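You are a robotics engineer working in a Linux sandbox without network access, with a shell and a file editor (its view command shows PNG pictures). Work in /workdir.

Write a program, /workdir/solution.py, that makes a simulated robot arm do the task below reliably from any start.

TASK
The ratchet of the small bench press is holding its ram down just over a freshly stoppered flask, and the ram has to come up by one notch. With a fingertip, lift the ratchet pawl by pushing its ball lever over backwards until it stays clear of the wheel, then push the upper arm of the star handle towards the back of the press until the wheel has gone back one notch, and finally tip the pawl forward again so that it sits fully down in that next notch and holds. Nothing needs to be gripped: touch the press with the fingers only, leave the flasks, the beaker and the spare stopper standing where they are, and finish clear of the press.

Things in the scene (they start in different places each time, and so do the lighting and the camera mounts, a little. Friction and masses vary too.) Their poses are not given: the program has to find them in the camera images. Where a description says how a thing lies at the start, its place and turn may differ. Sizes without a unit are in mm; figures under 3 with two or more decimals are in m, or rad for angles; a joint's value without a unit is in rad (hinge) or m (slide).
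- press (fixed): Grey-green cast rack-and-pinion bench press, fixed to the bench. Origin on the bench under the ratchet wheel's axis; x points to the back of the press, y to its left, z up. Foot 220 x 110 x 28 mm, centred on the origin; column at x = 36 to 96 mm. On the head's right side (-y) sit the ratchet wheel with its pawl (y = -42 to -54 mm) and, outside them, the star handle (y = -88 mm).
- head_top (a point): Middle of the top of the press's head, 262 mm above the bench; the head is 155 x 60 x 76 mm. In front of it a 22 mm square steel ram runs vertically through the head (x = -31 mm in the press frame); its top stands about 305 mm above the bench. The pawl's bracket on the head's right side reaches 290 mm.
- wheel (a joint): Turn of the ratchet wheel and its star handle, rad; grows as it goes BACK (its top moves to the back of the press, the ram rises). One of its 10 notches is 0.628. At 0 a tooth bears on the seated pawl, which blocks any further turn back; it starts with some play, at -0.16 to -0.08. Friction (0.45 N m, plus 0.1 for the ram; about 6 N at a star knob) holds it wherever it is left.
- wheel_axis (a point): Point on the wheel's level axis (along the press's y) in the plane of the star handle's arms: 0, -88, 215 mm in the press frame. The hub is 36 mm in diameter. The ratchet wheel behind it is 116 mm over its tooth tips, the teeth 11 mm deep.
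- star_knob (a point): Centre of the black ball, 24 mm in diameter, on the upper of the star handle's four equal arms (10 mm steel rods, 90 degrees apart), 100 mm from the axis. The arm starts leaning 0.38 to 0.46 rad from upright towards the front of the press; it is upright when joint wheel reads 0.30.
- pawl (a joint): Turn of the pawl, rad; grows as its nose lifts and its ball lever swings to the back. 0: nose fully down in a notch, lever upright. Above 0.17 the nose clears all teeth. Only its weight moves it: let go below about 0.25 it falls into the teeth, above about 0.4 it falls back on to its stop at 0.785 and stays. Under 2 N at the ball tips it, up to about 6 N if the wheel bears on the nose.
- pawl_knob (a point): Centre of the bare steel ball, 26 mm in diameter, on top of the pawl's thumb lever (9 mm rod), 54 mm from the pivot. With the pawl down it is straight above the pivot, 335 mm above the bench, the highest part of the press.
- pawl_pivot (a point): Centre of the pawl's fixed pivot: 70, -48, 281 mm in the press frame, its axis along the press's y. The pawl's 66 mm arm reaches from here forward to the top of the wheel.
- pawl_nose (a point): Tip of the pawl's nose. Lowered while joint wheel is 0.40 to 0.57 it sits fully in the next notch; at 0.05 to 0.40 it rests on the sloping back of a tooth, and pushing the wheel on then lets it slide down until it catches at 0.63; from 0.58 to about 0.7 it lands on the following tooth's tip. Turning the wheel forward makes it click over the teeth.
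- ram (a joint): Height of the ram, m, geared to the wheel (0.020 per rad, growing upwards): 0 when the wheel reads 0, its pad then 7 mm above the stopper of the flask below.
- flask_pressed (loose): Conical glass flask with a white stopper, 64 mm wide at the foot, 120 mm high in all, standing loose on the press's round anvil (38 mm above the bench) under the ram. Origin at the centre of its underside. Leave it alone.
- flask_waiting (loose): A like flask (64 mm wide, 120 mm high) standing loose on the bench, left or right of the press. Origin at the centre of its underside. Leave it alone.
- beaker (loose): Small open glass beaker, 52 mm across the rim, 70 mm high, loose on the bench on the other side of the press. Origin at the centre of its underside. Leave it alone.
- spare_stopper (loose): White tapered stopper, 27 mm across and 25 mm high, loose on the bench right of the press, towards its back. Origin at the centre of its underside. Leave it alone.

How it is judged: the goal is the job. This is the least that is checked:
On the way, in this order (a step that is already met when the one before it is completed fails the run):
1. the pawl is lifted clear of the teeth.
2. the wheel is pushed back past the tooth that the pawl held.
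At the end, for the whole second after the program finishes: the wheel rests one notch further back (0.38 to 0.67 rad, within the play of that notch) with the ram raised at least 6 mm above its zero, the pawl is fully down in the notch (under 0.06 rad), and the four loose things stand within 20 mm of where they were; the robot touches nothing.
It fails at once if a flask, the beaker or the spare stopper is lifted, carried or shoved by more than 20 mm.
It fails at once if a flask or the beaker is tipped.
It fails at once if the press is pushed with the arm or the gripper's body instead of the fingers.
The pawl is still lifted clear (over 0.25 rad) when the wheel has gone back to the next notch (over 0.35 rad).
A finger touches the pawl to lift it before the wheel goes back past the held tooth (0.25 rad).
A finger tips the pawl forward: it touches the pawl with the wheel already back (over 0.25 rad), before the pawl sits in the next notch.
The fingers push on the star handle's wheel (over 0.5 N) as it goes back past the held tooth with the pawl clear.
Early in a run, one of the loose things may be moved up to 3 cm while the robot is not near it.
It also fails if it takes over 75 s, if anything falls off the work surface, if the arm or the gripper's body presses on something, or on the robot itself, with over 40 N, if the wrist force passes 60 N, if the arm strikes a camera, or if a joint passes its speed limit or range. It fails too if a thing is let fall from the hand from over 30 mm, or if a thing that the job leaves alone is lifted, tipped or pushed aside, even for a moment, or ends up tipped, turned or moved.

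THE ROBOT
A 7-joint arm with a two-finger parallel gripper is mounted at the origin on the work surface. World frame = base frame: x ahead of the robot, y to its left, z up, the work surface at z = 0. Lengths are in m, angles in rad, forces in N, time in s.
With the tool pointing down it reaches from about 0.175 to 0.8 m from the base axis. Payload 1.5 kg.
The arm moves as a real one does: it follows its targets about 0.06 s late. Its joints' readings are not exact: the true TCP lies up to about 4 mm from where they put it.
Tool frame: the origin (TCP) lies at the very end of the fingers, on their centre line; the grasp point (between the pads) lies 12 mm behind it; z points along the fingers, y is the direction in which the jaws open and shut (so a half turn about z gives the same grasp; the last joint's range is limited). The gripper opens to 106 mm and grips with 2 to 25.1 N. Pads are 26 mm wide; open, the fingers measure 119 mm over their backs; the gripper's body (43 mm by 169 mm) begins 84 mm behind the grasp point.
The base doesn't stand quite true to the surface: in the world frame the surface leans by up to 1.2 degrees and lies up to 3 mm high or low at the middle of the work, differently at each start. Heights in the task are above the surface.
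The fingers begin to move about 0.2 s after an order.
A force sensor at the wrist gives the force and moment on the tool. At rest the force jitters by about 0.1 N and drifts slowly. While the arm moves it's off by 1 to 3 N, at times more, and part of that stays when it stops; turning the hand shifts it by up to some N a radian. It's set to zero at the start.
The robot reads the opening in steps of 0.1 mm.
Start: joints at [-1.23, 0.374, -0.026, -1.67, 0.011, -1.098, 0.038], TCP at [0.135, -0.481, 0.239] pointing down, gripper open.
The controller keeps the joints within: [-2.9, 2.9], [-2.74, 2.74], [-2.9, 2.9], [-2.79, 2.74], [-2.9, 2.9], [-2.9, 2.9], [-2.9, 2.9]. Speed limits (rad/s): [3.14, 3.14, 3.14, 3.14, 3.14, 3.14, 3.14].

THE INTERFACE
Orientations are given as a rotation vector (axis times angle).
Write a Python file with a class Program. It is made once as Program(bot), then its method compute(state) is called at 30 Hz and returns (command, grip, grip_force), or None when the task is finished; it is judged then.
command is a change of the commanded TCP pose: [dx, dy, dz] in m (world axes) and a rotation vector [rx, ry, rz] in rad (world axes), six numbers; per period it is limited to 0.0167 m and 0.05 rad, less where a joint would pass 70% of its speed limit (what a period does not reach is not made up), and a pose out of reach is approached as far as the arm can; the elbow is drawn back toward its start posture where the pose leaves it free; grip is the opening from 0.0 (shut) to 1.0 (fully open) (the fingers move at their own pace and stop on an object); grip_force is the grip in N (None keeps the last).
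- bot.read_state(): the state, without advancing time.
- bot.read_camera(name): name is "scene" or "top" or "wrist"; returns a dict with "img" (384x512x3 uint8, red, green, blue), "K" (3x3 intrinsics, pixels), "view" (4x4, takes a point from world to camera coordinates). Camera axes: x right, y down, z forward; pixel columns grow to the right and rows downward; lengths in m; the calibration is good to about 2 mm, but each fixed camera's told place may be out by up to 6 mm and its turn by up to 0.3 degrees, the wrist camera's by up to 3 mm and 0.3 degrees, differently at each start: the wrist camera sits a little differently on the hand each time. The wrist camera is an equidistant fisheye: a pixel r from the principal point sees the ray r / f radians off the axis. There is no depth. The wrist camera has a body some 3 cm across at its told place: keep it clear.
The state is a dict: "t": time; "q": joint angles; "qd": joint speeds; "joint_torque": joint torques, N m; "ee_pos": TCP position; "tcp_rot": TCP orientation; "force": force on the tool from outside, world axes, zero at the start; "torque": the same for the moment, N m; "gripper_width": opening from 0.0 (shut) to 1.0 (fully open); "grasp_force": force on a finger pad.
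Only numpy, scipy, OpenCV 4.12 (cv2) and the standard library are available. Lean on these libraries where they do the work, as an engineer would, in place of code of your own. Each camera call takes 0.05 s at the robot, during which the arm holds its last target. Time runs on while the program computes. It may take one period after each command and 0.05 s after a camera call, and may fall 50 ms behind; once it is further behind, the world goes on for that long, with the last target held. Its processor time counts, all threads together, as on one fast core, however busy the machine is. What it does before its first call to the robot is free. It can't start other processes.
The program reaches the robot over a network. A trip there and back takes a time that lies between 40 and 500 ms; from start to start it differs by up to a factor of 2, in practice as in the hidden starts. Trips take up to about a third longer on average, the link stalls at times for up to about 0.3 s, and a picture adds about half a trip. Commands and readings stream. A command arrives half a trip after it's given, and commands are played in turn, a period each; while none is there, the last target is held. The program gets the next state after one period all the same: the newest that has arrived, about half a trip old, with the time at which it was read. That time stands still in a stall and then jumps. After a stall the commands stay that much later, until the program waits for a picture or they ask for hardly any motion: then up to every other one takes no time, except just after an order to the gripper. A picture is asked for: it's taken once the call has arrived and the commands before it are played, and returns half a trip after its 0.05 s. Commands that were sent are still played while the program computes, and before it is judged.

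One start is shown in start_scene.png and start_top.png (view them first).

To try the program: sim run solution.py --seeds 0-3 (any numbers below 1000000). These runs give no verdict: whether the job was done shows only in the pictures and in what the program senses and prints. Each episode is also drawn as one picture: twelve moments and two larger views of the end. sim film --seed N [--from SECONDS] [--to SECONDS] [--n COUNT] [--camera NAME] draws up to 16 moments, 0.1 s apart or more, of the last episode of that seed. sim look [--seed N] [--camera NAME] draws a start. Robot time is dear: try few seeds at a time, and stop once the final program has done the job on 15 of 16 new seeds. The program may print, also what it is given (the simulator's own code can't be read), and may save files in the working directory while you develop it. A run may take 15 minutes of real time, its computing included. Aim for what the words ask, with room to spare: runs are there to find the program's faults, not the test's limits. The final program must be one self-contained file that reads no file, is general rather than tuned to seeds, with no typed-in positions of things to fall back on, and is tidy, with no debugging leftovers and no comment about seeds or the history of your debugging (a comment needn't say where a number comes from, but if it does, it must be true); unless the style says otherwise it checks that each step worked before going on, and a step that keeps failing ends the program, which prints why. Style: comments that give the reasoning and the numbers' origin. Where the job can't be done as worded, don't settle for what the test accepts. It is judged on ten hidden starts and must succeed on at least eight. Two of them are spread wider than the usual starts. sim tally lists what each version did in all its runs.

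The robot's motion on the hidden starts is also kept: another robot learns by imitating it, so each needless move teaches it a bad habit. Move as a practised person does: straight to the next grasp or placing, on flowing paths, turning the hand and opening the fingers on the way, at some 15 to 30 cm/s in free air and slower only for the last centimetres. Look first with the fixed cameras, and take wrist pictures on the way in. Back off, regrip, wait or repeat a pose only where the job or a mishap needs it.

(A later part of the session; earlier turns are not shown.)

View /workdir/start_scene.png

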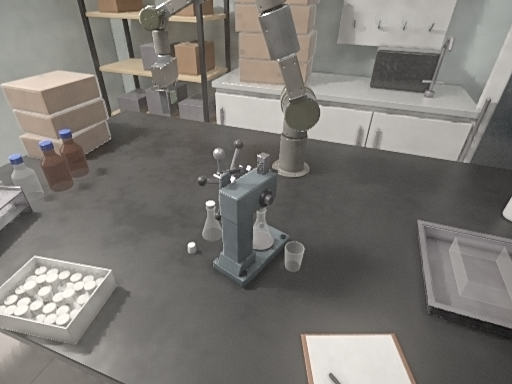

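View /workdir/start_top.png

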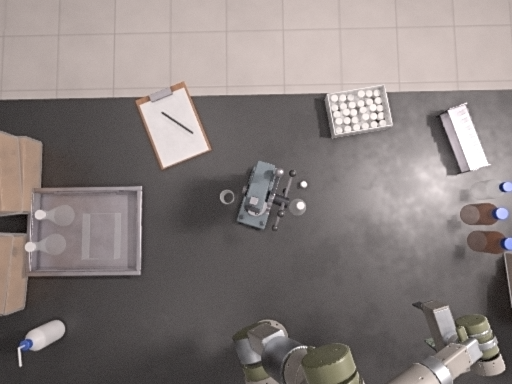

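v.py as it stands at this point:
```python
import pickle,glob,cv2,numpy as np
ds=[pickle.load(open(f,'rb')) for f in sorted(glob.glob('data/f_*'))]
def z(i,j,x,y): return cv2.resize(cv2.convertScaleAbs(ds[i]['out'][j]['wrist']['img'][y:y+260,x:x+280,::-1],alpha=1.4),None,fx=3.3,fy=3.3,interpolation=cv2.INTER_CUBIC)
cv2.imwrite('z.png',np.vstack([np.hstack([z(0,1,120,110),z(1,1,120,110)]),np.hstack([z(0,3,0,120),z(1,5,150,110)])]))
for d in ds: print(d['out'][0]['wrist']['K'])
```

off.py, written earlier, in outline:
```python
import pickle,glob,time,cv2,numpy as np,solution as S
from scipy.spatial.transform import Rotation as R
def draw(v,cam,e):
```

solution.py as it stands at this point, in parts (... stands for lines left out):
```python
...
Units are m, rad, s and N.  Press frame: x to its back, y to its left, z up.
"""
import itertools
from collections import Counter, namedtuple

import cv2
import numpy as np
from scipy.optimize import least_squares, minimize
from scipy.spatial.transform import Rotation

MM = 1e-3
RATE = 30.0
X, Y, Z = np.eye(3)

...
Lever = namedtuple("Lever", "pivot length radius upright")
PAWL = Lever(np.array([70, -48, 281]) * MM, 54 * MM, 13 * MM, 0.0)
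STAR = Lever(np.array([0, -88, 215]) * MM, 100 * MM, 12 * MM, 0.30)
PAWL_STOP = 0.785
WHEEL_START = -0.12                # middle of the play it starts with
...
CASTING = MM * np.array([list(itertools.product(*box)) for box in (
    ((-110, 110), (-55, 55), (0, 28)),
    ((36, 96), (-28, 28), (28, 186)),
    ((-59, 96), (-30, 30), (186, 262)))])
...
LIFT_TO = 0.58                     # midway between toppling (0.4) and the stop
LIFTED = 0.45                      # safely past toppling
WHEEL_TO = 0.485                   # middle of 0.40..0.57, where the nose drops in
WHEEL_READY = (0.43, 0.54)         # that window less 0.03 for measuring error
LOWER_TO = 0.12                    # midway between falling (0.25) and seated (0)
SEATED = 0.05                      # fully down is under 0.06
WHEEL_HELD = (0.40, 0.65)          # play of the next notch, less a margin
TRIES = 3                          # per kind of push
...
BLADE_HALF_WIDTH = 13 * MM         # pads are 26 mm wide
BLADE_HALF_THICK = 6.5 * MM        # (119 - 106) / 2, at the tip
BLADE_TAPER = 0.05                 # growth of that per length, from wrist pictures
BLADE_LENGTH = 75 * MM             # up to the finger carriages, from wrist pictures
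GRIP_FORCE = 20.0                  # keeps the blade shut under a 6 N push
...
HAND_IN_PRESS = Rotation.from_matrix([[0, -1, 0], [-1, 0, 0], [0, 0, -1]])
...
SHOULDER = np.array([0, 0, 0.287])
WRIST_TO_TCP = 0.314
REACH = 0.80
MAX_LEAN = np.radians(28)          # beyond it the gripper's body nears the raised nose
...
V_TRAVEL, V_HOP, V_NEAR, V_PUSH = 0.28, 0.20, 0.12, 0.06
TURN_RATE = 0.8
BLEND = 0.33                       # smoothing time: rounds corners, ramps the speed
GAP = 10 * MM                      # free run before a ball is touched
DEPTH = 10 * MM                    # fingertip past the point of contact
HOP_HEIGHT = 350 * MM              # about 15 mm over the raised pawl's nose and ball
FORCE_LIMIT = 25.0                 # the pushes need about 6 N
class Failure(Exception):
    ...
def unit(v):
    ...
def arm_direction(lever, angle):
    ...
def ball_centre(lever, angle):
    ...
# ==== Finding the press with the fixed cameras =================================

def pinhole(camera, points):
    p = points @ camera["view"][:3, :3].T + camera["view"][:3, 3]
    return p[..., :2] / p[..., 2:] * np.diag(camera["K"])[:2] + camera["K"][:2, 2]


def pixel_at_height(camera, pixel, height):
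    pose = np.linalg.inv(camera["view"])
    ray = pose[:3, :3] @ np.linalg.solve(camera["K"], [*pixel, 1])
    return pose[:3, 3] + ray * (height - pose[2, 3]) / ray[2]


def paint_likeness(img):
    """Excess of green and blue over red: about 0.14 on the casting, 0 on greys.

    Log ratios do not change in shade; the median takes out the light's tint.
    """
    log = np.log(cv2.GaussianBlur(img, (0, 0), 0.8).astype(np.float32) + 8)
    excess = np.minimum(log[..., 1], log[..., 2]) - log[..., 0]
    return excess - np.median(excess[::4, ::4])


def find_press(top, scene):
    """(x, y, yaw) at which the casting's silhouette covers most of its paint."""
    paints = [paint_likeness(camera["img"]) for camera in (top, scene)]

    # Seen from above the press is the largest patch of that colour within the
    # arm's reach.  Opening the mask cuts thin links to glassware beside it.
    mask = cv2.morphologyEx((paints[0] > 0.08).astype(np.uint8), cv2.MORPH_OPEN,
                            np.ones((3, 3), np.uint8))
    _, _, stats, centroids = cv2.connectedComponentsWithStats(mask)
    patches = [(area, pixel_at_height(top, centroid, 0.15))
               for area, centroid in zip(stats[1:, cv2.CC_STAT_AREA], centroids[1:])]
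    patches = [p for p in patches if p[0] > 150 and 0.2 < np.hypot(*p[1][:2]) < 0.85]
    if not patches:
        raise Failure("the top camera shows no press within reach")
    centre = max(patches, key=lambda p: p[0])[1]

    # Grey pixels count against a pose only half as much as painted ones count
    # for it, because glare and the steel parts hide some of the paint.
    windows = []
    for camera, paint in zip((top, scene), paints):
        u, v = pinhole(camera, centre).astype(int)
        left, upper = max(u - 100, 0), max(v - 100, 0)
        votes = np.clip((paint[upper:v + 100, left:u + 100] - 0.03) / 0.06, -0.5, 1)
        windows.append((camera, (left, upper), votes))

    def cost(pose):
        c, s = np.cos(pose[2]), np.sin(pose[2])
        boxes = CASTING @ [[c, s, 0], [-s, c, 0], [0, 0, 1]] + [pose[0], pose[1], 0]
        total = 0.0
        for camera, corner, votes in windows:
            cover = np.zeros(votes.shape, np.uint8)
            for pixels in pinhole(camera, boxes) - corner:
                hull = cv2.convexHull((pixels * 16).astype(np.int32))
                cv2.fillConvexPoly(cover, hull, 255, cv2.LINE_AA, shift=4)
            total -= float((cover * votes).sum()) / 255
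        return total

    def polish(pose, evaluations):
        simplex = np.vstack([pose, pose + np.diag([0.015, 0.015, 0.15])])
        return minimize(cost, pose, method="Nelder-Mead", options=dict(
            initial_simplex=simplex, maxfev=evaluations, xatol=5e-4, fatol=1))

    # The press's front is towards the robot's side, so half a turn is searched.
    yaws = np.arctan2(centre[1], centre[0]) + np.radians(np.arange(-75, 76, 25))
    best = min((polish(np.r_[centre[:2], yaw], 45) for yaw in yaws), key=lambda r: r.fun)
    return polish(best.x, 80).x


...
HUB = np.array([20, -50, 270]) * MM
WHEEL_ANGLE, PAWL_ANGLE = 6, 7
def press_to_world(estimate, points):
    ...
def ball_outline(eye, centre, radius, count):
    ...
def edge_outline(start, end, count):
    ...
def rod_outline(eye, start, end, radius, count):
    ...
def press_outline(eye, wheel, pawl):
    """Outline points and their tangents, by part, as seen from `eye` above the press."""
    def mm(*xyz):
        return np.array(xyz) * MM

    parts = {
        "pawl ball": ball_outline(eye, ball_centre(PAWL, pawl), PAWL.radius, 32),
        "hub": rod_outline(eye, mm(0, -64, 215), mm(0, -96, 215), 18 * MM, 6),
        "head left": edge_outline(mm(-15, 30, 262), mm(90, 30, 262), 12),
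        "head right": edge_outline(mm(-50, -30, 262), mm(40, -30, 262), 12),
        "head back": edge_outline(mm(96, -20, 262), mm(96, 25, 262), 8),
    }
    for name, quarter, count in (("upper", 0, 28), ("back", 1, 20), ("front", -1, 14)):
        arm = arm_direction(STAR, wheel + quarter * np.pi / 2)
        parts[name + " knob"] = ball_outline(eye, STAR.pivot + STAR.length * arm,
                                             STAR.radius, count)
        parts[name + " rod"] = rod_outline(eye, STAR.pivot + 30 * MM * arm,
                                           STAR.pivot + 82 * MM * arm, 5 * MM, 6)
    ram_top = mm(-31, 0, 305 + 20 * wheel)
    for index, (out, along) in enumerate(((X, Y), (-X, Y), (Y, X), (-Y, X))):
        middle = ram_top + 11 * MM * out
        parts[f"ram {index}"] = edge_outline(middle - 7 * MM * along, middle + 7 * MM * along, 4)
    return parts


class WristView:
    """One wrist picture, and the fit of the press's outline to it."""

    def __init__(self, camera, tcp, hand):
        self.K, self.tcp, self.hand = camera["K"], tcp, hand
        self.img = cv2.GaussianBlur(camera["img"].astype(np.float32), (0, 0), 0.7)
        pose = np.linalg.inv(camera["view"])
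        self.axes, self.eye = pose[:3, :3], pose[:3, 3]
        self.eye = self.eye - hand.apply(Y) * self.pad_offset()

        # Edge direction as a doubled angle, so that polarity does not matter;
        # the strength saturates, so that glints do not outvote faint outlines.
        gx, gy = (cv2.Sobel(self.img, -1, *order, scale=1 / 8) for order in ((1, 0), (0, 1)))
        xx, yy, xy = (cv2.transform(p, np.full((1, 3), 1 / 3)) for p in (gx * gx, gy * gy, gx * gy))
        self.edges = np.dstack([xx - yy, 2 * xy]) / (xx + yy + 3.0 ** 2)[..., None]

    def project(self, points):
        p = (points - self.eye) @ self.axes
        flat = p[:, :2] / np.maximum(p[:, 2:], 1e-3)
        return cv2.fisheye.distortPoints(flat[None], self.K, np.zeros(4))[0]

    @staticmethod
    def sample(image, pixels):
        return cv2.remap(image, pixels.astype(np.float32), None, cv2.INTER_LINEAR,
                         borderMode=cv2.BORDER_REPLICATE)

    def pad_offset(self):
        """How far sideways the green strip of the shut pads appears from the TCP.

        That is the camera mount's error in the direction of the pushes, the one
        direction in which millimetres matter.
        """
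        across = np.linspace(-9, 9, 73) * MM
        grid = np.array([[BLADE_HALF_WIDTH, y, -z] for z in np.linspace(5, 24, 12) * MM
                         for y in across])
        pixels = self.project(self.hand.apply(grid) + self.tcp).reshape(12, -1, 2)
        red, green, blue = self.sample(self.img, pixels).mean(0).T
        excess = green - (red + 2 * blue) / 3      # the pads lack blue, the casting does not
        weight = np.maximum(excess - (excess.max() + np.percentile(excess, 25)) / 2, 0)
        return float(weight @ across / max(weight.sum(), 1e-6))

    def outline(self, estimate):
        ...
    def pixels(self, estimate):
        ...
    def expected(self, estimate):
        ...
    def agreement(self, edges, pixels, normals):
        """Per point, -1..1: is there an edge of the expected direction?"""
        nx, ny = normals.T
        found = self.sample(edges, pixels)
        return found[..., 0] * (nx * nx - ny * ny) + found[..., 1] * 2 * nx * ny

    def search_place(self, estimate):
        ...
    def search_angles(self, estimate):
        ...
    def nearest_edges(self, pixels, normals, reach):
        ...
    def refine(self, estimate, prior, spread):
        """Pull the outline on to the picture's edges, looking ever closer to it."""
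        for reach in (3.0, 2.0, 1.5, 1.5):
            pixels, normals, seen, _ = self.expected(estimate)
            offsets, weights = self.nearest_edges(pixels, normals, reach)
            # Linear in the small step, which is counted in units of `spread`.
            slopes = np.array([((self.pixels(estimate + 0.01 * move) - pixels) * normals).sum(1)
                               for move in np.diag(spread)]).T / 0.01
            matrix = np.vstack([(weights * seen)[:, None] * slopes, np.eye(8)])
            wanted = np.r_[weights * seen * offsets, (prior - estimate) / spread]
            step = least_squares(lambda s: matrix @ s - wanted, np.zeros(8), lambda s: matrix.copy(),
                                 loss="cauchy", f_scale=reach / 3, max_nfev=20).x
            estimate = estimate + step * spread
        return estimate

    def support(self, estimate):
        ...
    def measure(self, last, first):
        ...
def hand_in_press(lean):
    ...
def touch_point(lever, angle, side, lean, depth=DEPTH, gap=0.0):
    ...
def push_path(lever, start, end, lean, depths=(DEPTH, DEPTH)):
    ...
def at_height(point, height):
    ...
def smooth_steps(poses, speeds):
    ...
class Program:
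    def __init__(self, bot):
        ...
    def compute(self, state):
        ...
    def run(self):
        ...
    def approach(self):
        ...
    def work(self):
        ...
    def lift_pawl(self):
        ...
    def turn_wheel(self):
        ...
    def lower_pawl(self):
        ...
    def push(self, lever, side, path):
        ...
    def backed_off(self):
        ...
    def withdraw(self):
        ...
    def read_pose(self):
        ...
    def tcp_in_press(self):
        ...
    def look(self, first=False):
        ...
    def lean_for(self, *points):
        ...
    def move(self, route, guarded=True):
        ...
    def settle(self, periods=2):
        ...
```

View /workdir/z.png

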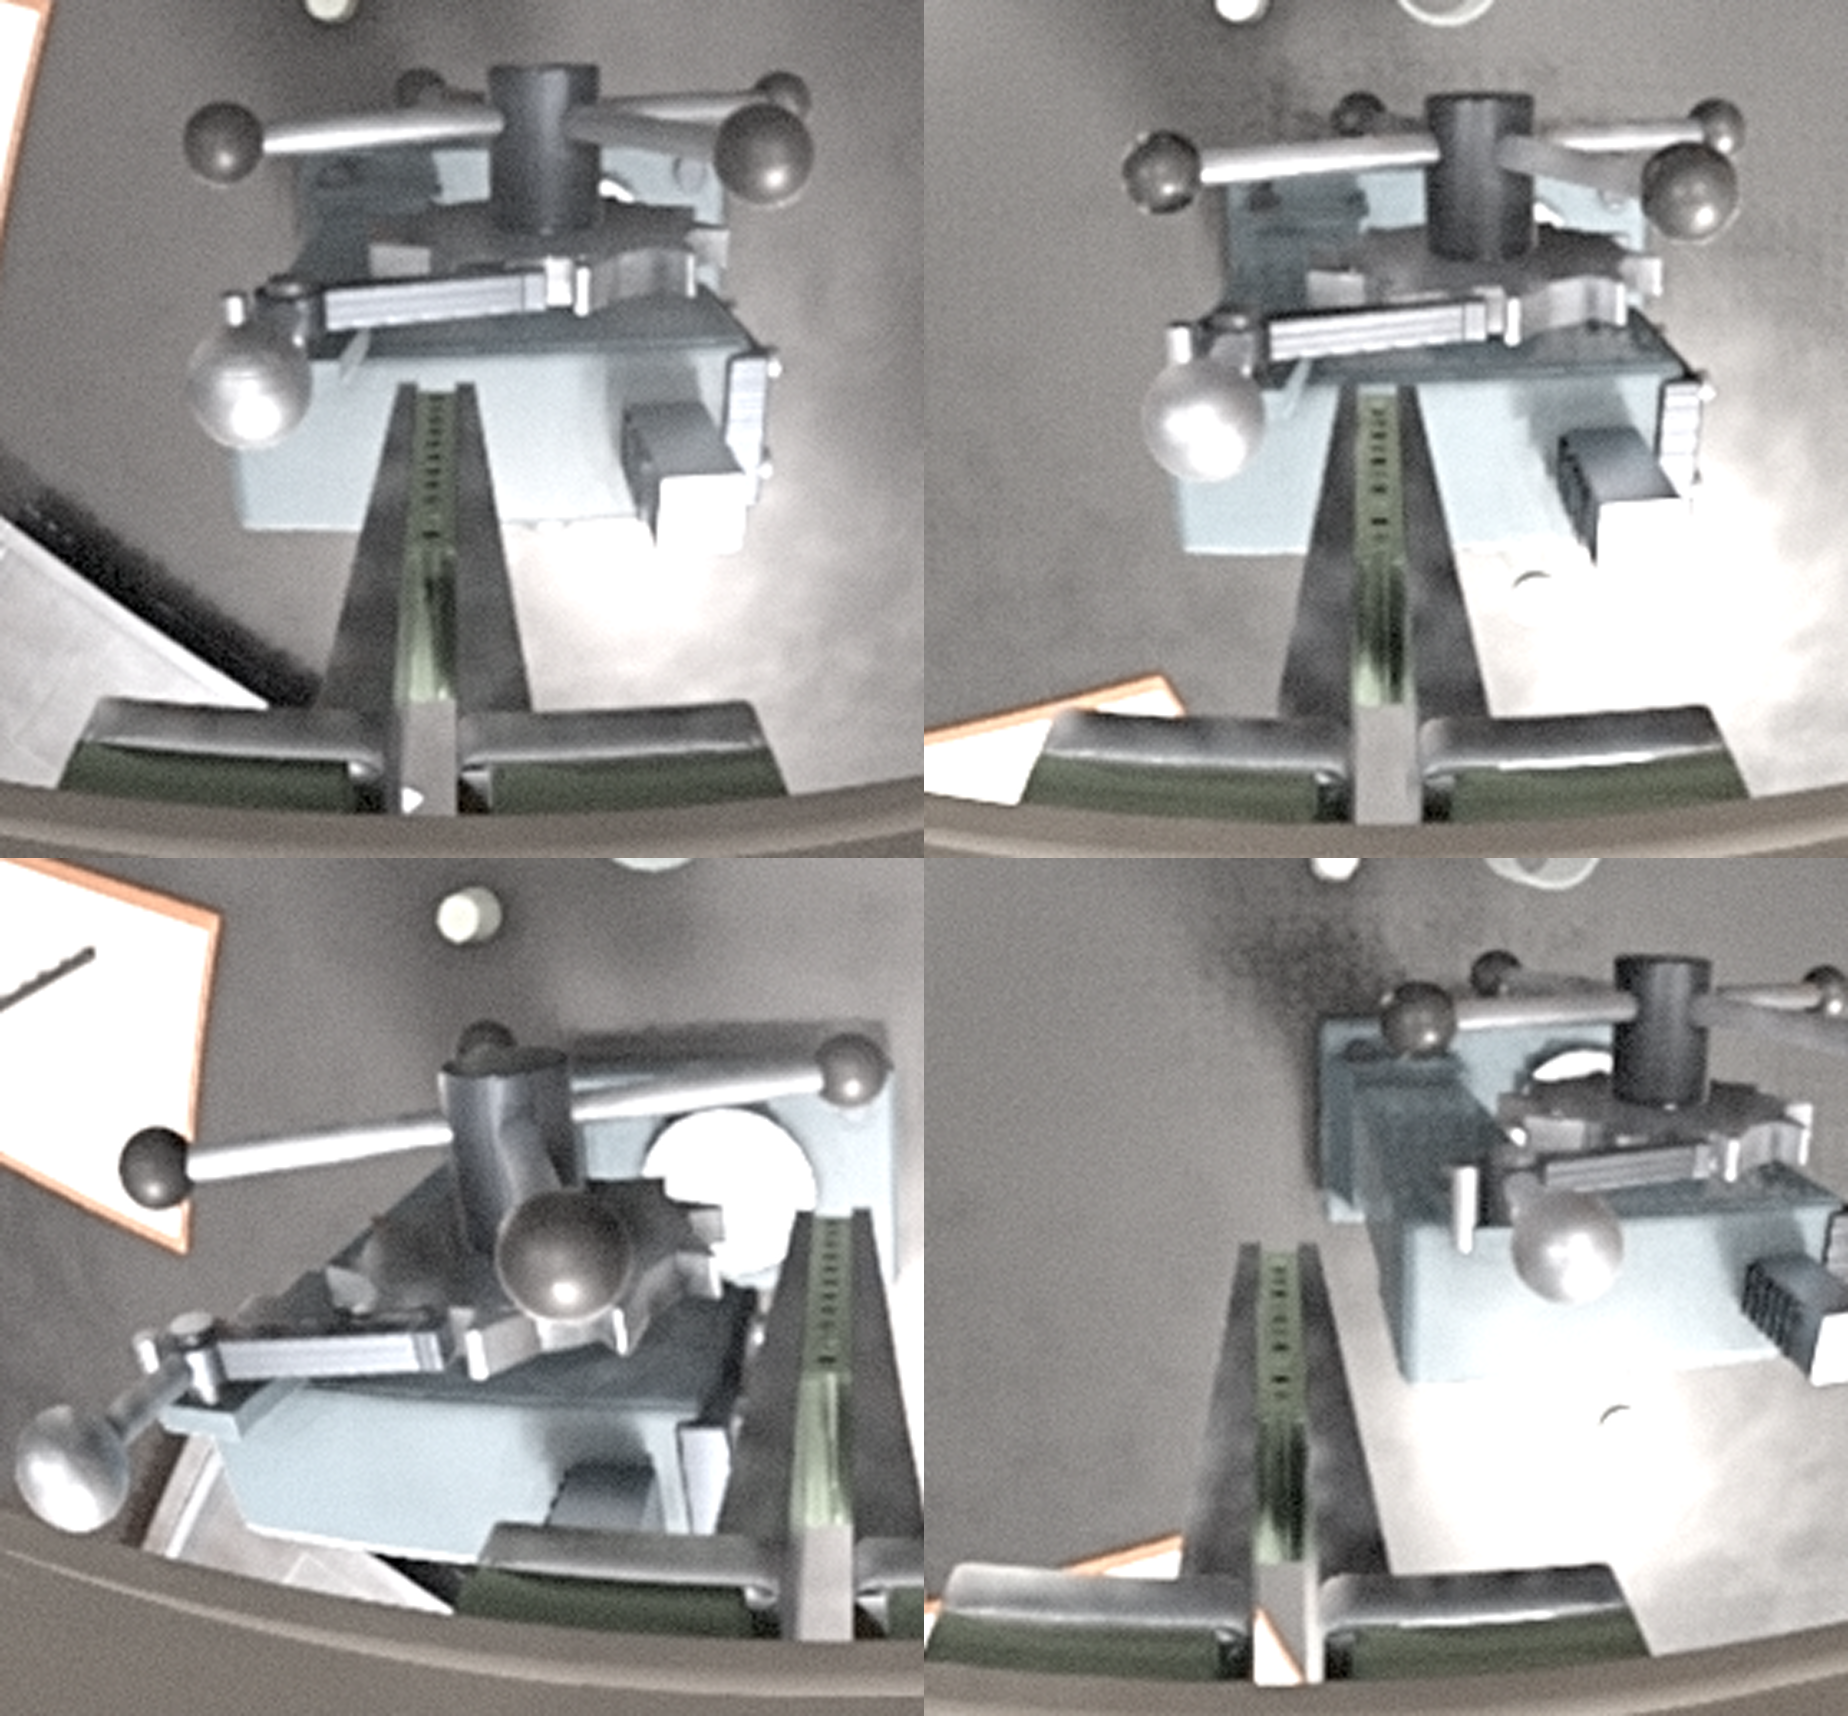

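```bash
cd /workdir; cat > v.py <<'E'
import pickle,glob,cv2,numpy as np,solution as S
ds=[pickle.load(open(f,'rb')) for f in sorted(glob.glob('data/g_*'))]
t=[np.clip(S.paint_likeness(d['top']['img'])*1000+60,0,255).astype(np.uint8) for d in ds]
cv2.imwrite('z.png',np.vstack([np.hstack(t[:3]),np.hstack(t[3:6]),np.hstack([cv2.cvtColor(ds[7]['top']['img'],cv2.COLOR_RGB2GRAY)]+t[6:8])]))
im=ds[7]['top']['img']
for u,v in ((215,160),(180,125),(300,200),(250,40),(225,200)):print(im[v-2:v+3,u-2:u+3].mean((0,1)),t[7][v,u]-60.)
E
python3 v.py
```

View /workdir/z.png

```text
[166.8  171.68 180.04] 79.0
[254.08 247.68 249.64] 24.0
[109.96 104.8  105.88] 7.0
[219.76 210.   205.28] -17.0
[ 98.2  101.24 106.96] 78.0
```

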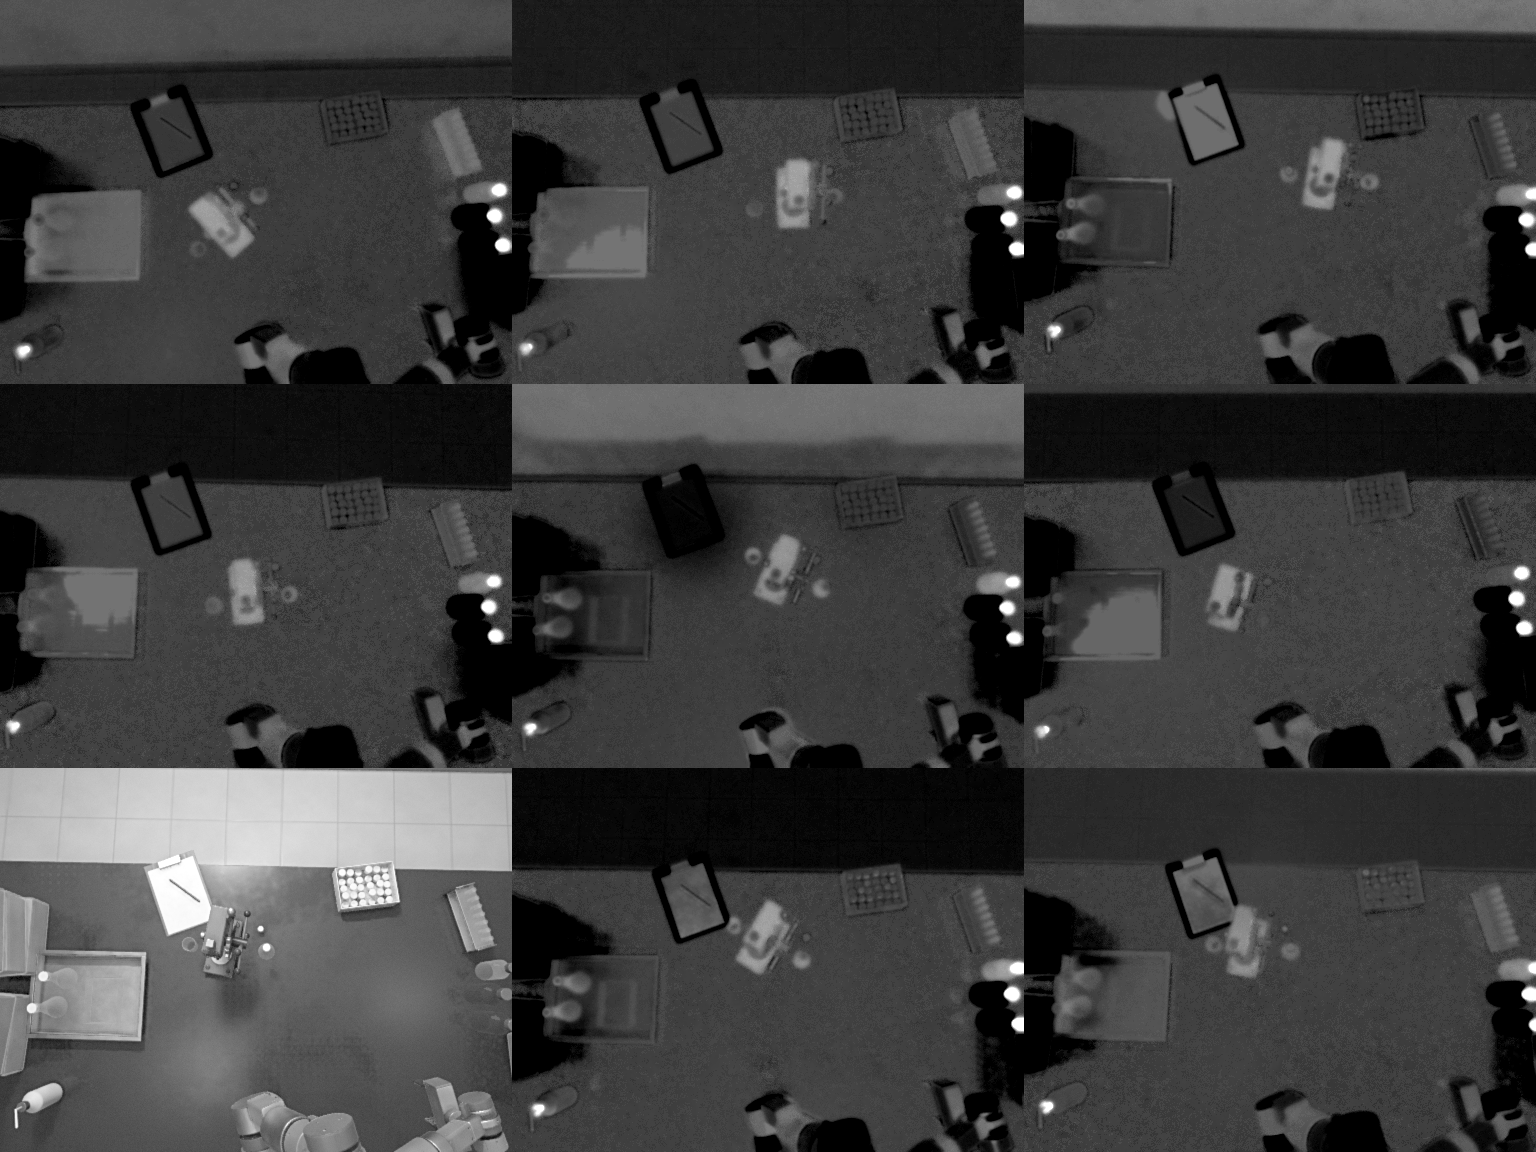

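```bash
cd /workdir; cat > ed.py <<'E'
s=open('solution.py').read()
a=s.index('def pixel_at_height');b=s.index('def paint_likeness')
s=s[:a]+'''def sample(image, pixels):
    """The image's values at a 2-D array of pixel positions."""
    return cv2.remap(image, pixels.astype(np.float32), None, cv2.INTER_LINEAR,
                     borderMode=cv2.BORDER_REPLICATE)


'''+s[b:]
s=s.replace('about 0.14 on the casting','0.08 to 0.14 on the casting')
a=s.index('    # Seen from above the press');b=s.index('    def cost(pose)')
s=s[:a]+'''    # Of all places in front of the arm, at half the press's height, take the one
    # where both cameras see a press-sized patch more painted than its surroundings.
    places = np.stack(np.meshgrid(np.arange(0.25, 0.85, 0.01), np.arange(-0.45, 0.45, 0.01), 0.15), -1)
    places = places.reshape(1, -1, 3)
    contrast = np.minimum(*(
        sample(cv2.blur(paint, (31, 31)) - cv2.blur(np.maximum(paint, 0), (101, 101)),
               pinhole(camera, places))[0] for camera, paint in zip((top, scene), paints)))
    if contrast.max() < 0.015:
        raise Failure("the fixed cameras show no press in front of the arm")
    centre = places[0, contrast.argmax()]

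    # The paint's strength varies with the light, so it is read off the patch.
    # Grey pixels count against a pose only half as much as painted ones count
    # for it, because glare and the steel parts hide some of the paint.
    windows = []
    for camera, paint in zip((top, scene), paints):
        u, v = pinhole(camera, centre).astype(int)
        strength = np.percentile(cv2.getRectSubPix(paint, (51, 51), (float(u), float(v))), 90)
        left, upper = max(u - 100, 0), max(v - 100, 0)
        votes = np.clip(2 * paint[upper:v + 100, left:u + 100] / strength - 0.6, -0.5, 1)
        windows.append((camera, (left, upper), votes))

'''+s[b:]
a=s.index('    @staticmethod\n    def sample');b=s.index('    def pad_offset')
s=s[:a]+s[b:]
s=s.replace('self.sample(','sample(')
open('solution.py','w').write(s)
E
python3 ed.py; OMP_NUM_THREADS=1 python3 off.py
```

View /workdir/z.png

```text
[0.446 0.156 0.667] 0.04483747482299805
[ 0.544 -0.075 -0.017] 0.04354453086853027
[ 0.601 -0.106 -0.131] 0.04420137405395508
[0.502 0.06  0.114] 0.042081356048583984
[ 0.587 -0.02  -0.37 ] 0.044344425201416016
[ 0.474  0.207 -0.308] 0.045258283615112305
[ 0.644  0.063 -0.515] 0.04321718215942383
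[ 0.611  0.177 -0.195] 0.04425311088562012
[492.165 129.303 270.   ] [ 0.     0.    38.205] [-0.12  0.  ]
[496.099 134.455 268.662] [ 0.727 -0.494 40.844] [-0.119  0.07 ] [0.808 0.895 0.656] 2.18 0.107
[496.578 134.008 270.369] [ 0.987 -0.669 40.683] [-0.11   0.072] [0.818 0.929 0.625] 1.93 0.103
[498.879 134.616 271.645] [ 0.104  0.573 40.704] [-0.139  0.001] [0.81  0.839 0.731] 2.6 0.059
[498.022 134.373 270.345] [-0.17   0.1   41.011] [-0.12  0.  ] [0.857 0.806 0.   ] 2.63 0.062
[499.023 135.259 271.439] [-0.341  0.855 40.963] [-0.151 -0.   ] [0.819 0.871 0.719] 2.87 0.073
[497.088 134.469 269.818] [-0.093  0.219 40.261] [-0.139 -0.   ] [0.766 0.839 0.812] 2.93 0.067

[496.149 134.263 269.281] [ 0.911 -0.681 40.716] [-0.113  0.073] [0.808 0.895 0.688] 2.18 0.077
[496.571 133.991 270.43 ] [ 1.008 -0.691 40.683] [-0.109  0.073] [0.818 0.929 0.625] 1.93 0.075
[497.82  134.339 270.507] [ 0.692 -0.659 40.653] [-0.116  0.056] [0.805 0.806 0.731] 2.6 0.076
[497.708 134.071 270.431] [ 0.084 -0.661 40.841] [-0.108  0.629] [0.836 0.823 0.   ] 2.63 0.075
[497.688 134.203 270.677] [ 0.339 -0.667 40.622] [-0.116  0.054] [0.813 0.871 0.688] 2.87 0.074
[494.036 132.984 268.541] [ 0.977 -0.679 40.748] [-0.122  0.082] [0.762 0.806 0.75 ] 2.93 0.077

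[ 563.1   -125.285  270.   ] [ 0.     0.    -0.975] [-0.12  0.  ]
[ 568.89  -119.361  268.609] [ 0.392 -1.634  0.702] [-0.081  0.068] [0.736 0.814 0.562] -0.84 0.061
[ 570.004 -119.355  270.117] [0.537 0.43  0.885] [-0.112  0.001] [0.818 0.914 0.812] -0.34 0.059
[ 571.705 -120.056  271.312] [ 0.428 -0.072  0.22 ] [-0.106  0.001] [0.831 0.806 0.8  ] -0.52 0.056
[ 571.676 -120.057  270.236] [0.242 0.071 0.429] [-0.094  0.   ] [0.856 0.806 0.   ] -0.3 0.053
[ 571.447 -120.016  272.174] [0.128 0.06  0.221] [-0.106  0.001] [0.844 0.839 0.906] -0.38 0.058
[ 567.595 -119.413  268.252] [0.47  0.174 0.726] [-0.111  0.   ] [0.746 0.79  0.719] -0.12 0.058

[ 569.123 -119.292  268.892] [ 0.538 -1.314  0.807] [-0.085  0.057] [0.73  0.797 0.562] -0.84 0.072
[ 569.856 -119.333  270.066] [0.549 0.416 0.871] [-0.109  0.005] [0.818 0.897 0.844] -0.34 0.073
[ 570.165 -119.619  270.389] [ 0.526 -1.79   0.263] [-0.073  0.068] [0.809 0.79  0.8  ] -0.52 0.074
[ 571.867 -120.084  270.41 ] [0.422 0.422 0.566] [-0.101  0.   ] [0.839 0.806 0.   ] -0.3 0.073
[ 571.585 -119.571  271.407] [0.325 0.218 0.446] [-0.108  0.018] [0.853 0.855 0.969] -0.38 0.075
[ 570.503 -119.486  269.784] [0.519 1.687 0.793] [-0.136 -0.083] [0.729 0.839 0.719] -0.12 0.077
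```

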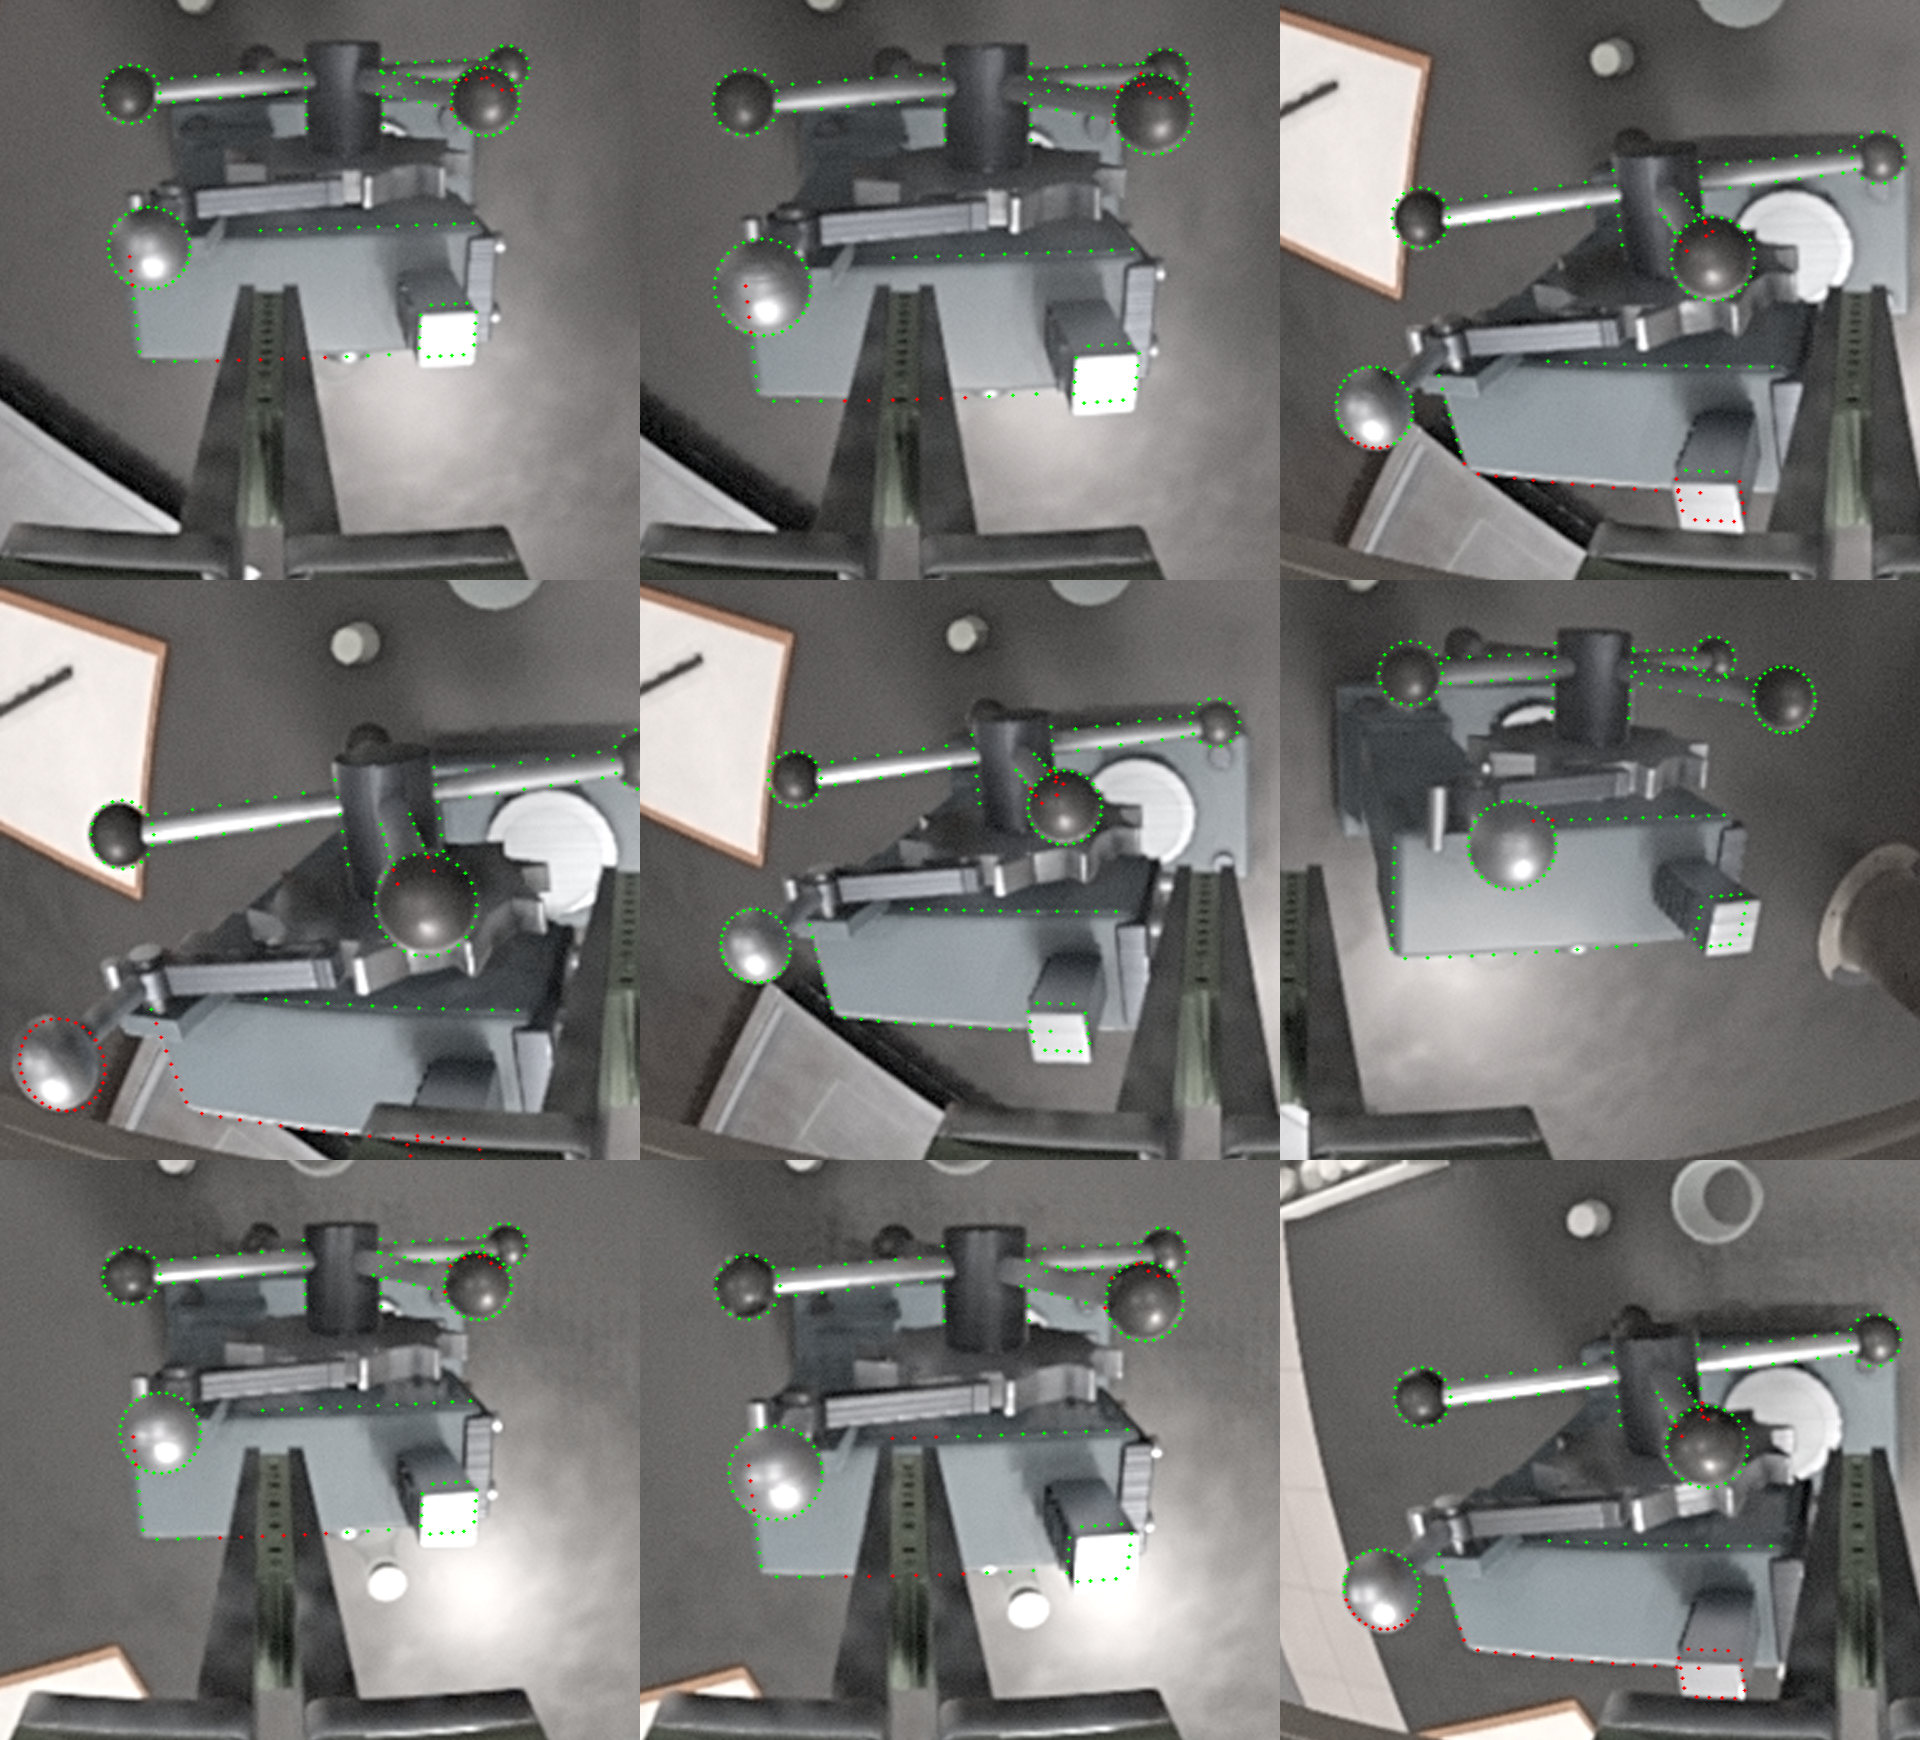

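```bash
cd /workdir; cat > ed.py <<'E'
s=open('solution.py').read()
a=s.index('            matrix = np.vstack([(weights');b=s.index('            estimate = estimate + step')
s=s[:a]+'''            step = np.zeros(8)
            for _ in range(6):     # Cauchy reweighting discounts edges of other things
                trust = weights * seen / np.hypot(1, (slopes @ step - offsets) * 3 / reach)
                step = np.linalg.lstsq(np.vstack([trust[:, None] * slopes, np.eye(8)]),
                                       np.r_[trust * offsets, (prior - estimate) / spread],
                                       rcond=None)[0]
'''+s[b:]
s=s.replace('least_squares, minimize','minimize')
open('solution.py','w').write(s)
E
python3 ed.py
cat > cal.py <<'E'
import pickle,glob,numpy as np,solution as S
from scipy.spatial.transform import Rotation as R
from scipy.optimize import least_squares
from off import fmt
orig=S.press_outline
M=np.array([8.,0,0,0,0,0,0,0])
def po(eye,w,p):
    d=orig(eye,w,p);m=M*1e-3
    for k,(P,T) in d.items():
        if k.startswith('ram'): d[k]=(P+[m[1],0,m[0]]+m[6]*S.unit((P.mean(0)-[-.031,0,0])*[1,1,0]),T)
        if k=='head left': d[k]=(P+[0,m[2],0],T)
        if k=='head right': d[k]=(P+[0,m[3],0],T)
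        if k=='head back': d[k]=(P+[m[4],0,0],T)
    return d
S.press_outline=po
V=[];E=[]
for f in sorted(glob.glob('data/f_*')):
    d=pickle.load(open(f,'rb'));x,y,yaw=S.find_press(d['top'],d['scene'])
    e0=np.r_[R.from_rotvec(yaw*S.Z).apply(S.HUB)+[x,y,0],0,0,yaw,-.12,0]
    for o in d['out']:
        v=S.WristView(o['wrist'],o['st']['ee_pos'],R.from_rotvec(o['st']['tcp_rot']));V.append(v);E.append(v.measure(e0,True)[0])
for it in range(4):
    obs=[]
    for v,e in zip(V,E):
        px,n,seen,names=v.expected(e);o,w=v.nearest_edges(px,n,2.5);obs.append((px+o[:,None]*n,n,w*seen))
    def unpack(x):
        M[:]=x[:8]
        return [np.r_[E[i][:3]+x[8+3*i:11+3*i]*1e-3,E[i//6*6][3:7]+x[44+i//6*4:48+i//6*4]*.01,0] for i in range(12)]
    def res(x):
        return np.concatenate([((v.pixels(e)-p)*n).sum(1)*w for v,e,(p,n,w) in zip(V,unpack(x),obs)]+[x[[5,7]]])
    r=least_squares(res,np.r_[M,np.zeros(44)],loss='cauchy',f_scale=.6,diff_step=None,max_nfev=15)
    E=unpack(r.x);print(M)
for e in E:print(fmt(e))
E
OMP_NUM_THREADS=1 python3 cal.py
```

```text
[ 7.068 -0.638 -1.391 -0.163 -1.08   0.     0.018 -0.   ]
[ 7.056 -0.642 -1.672 -0.149 -1.587 -0.     0.055 -0.   ]
[ 7.055 -0.594 -1.806 -0.139 -1.595  0.     0.061 -0.   ]
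[ 6.95  -0.625 -1.945 -0.106 -1.662 -0.     0.044 -0.   ]
[497.668 135.52  270.546] [ 0.319  0.894 40.954] [-0.14  0.  ]
[498.128 135.34  271.198] [ 0.319  0.894 40.954] [-0.14  0.  ]
[498.643 134.49  272.406] [ 0.319  0.894 40.954] [-0.14  0.  ]
[499.637 135.507 269.601] [ 0.319  0.894 40.954] [-0.14  0.  ]
[498.275 134.198 273.137] [ 0.319  0.894 40.954] [-0.14  0.  ]
[495.549 134.497 269.193] [ 0.319  0.894 40.954] [-0.14  0.  ]
[ 570.688 -119.767  271.963] [ 0.721 -0.162  0.491] [-0.099  0.   ]
[ 570.133 -119.945  272.193] [ 0.721 -0.162  0.491] [-0.099  0.   ]
[ 571.34  -120.133  272.231] [ 0.721 -0.162  0.491] [-0.099  0.   ]
[ 571.378 -120.509  271.114] [ 0.721 -0.162  0.491] [-0.099  0.   ]
[ 570.65  -120.234  273.547] [ 0.721 -0.162  0.491] [-0.099  0.   ]
[ 568.728 -119.723  270.432] [ 0.721 -0.162  0.491] [-0.099  0.   ]
```

```bash
cd /workdir; cat >> cal.py <<'E'
print('common pose, free mount and focal')
import cv2
base=[(v.eye.copy(),v.axes.copy(),v.K.copy()) for v in V]
E0=[E[0],E[6]]
for use in ([0,0,0],[1,0,0],[1,1,0],[1,1,1]):
  x=np.r_[M,np.zeros(2*13+4)]
  def unpack(x):
    M[:]=x[:8];out=[]
    for i,v in enumerate(V):
        q=x[8+i//6*13:21+i//6*13];eye,ax,K=base[i]
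        v.eye=eye+ax@q[7:10]*1e-3;v.axes=ax@R.from_rotvec(q[10:13]*1e-3).as_matrix();v.K=K.copy()
        v.K[0,0]*=1+x[-4]*.01*use[0];v.K[1,1]*=1+x[-4]*.01*use[0];v.K[:2,2]+=x[-2:]*use[2]
        v.project=lambda P,v=v:cv2.fisheye.distortPoints((lambda p:p[:,:2]/p[:,2:])((P-v.eye)@v.axes)[None],v.K,np.array([x[-3]*.01*use[1],0,0,0]))[0]
        out.append(E0[i//6]+np.r_[q[:3]*1e-3,q[3:7]*.01,0])
    return out
  def res(x):
    return np.concatenate([((v.pixels(e)-p)*n).sum(1)*w for v,e,(p,n,w) in zip(V,unpack(x),obs)]+[x[[5,7]],x[15:21]/3,x[28:34]/3,x[-4:]*.02])
  r=least_squares(res,x,loss='cauchy',f_scale=.6,max_nfev=30)
  e=unpack(r.x);print(use,r.cost,M,r.x[-4:],r.x[15:21],r.x[28:34]);print(fmt(e[0]),fmt(e[6]))
E
OMP_NUM_THREADS=1 python3 cal.py | tail -9
```

```text
common pose, free mount and focal
[0, 0, 0] 274.90773227406663 [ 6.304 -0.366 -2.533 -0.398 -2.423  0.    -0.036 -0.   ] [0. 0. 0. 0.] [ 0.001 -0.156 -0.057 17.634 -4.27  -3.818] [ 0.022 -0.081 -0.154 15.785 -0.2   -0.3  ]
[501.962 131.994 270.977] [-0.319 -0.    40.976] [-0.136  0.   ] [ 570.39  -124.529  272.083] [-0.014 -0.538  0.451] [-0.094  0.   ]
[1, 0, 0] 274.8300720291436 [ 6.342 -0.363 -2.474 -0.388 -2.404  0.    -0.028 -0.   ] [-0.191  0.     0.     0.   ] [ 0.004 -0.158 -0.061 17.776 -4.234 -3.75 ] [ 0.021 -0.084 -0.158 15.94  -0.213 -0.27 ]
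[502.059 131.839 271.469] [-0.339  0.012 40.978] [-0.136  0.   ] [ 570.381 -124.713  272.59 ] [-0.025 -0.529  0.452] [-0.094  0.   ]
[1, 1, 0] 274.77101412576167 [ 6.387 -0.351 -2.397 -0.357 -2.345  0.    -0.031 -0.   ] [-0.335  0.183  0.     0.   ] [ 0.003 -0.156 -0.062 17.559 -4.373 -3.708] [ 0.022 -0.079 -0.156 15.724 -0.273 -0.25 ]
[502.094 131.85  271.715] [-0.339  0.008 40.975] [-0.136  0.   ] [ 570.389 -124.719  272.83 ] [-0.023 -0.525  0.454] [-0.094  0.   ]
[1, 1, 1] 274.2442585129413 [ 6.435 -0.313 -2.383 -0.344 -2.348  0.    -0.037 -0.   ] [-0.376  0.224  1.608  0.032] [ 0.004 -0.148 -0.067 17.481  0.018 -3.671] [ 0.026 -0.082 -0.149 15.52   4.041 -0.229]
[502.348 132.015 271.793] [-0.323 -0.035 40.957] [-0.136  0.   ] [ 570.713 -124.74   272.904] [-0.017 -0.569  0.432] [-0.094  0.   ]
```

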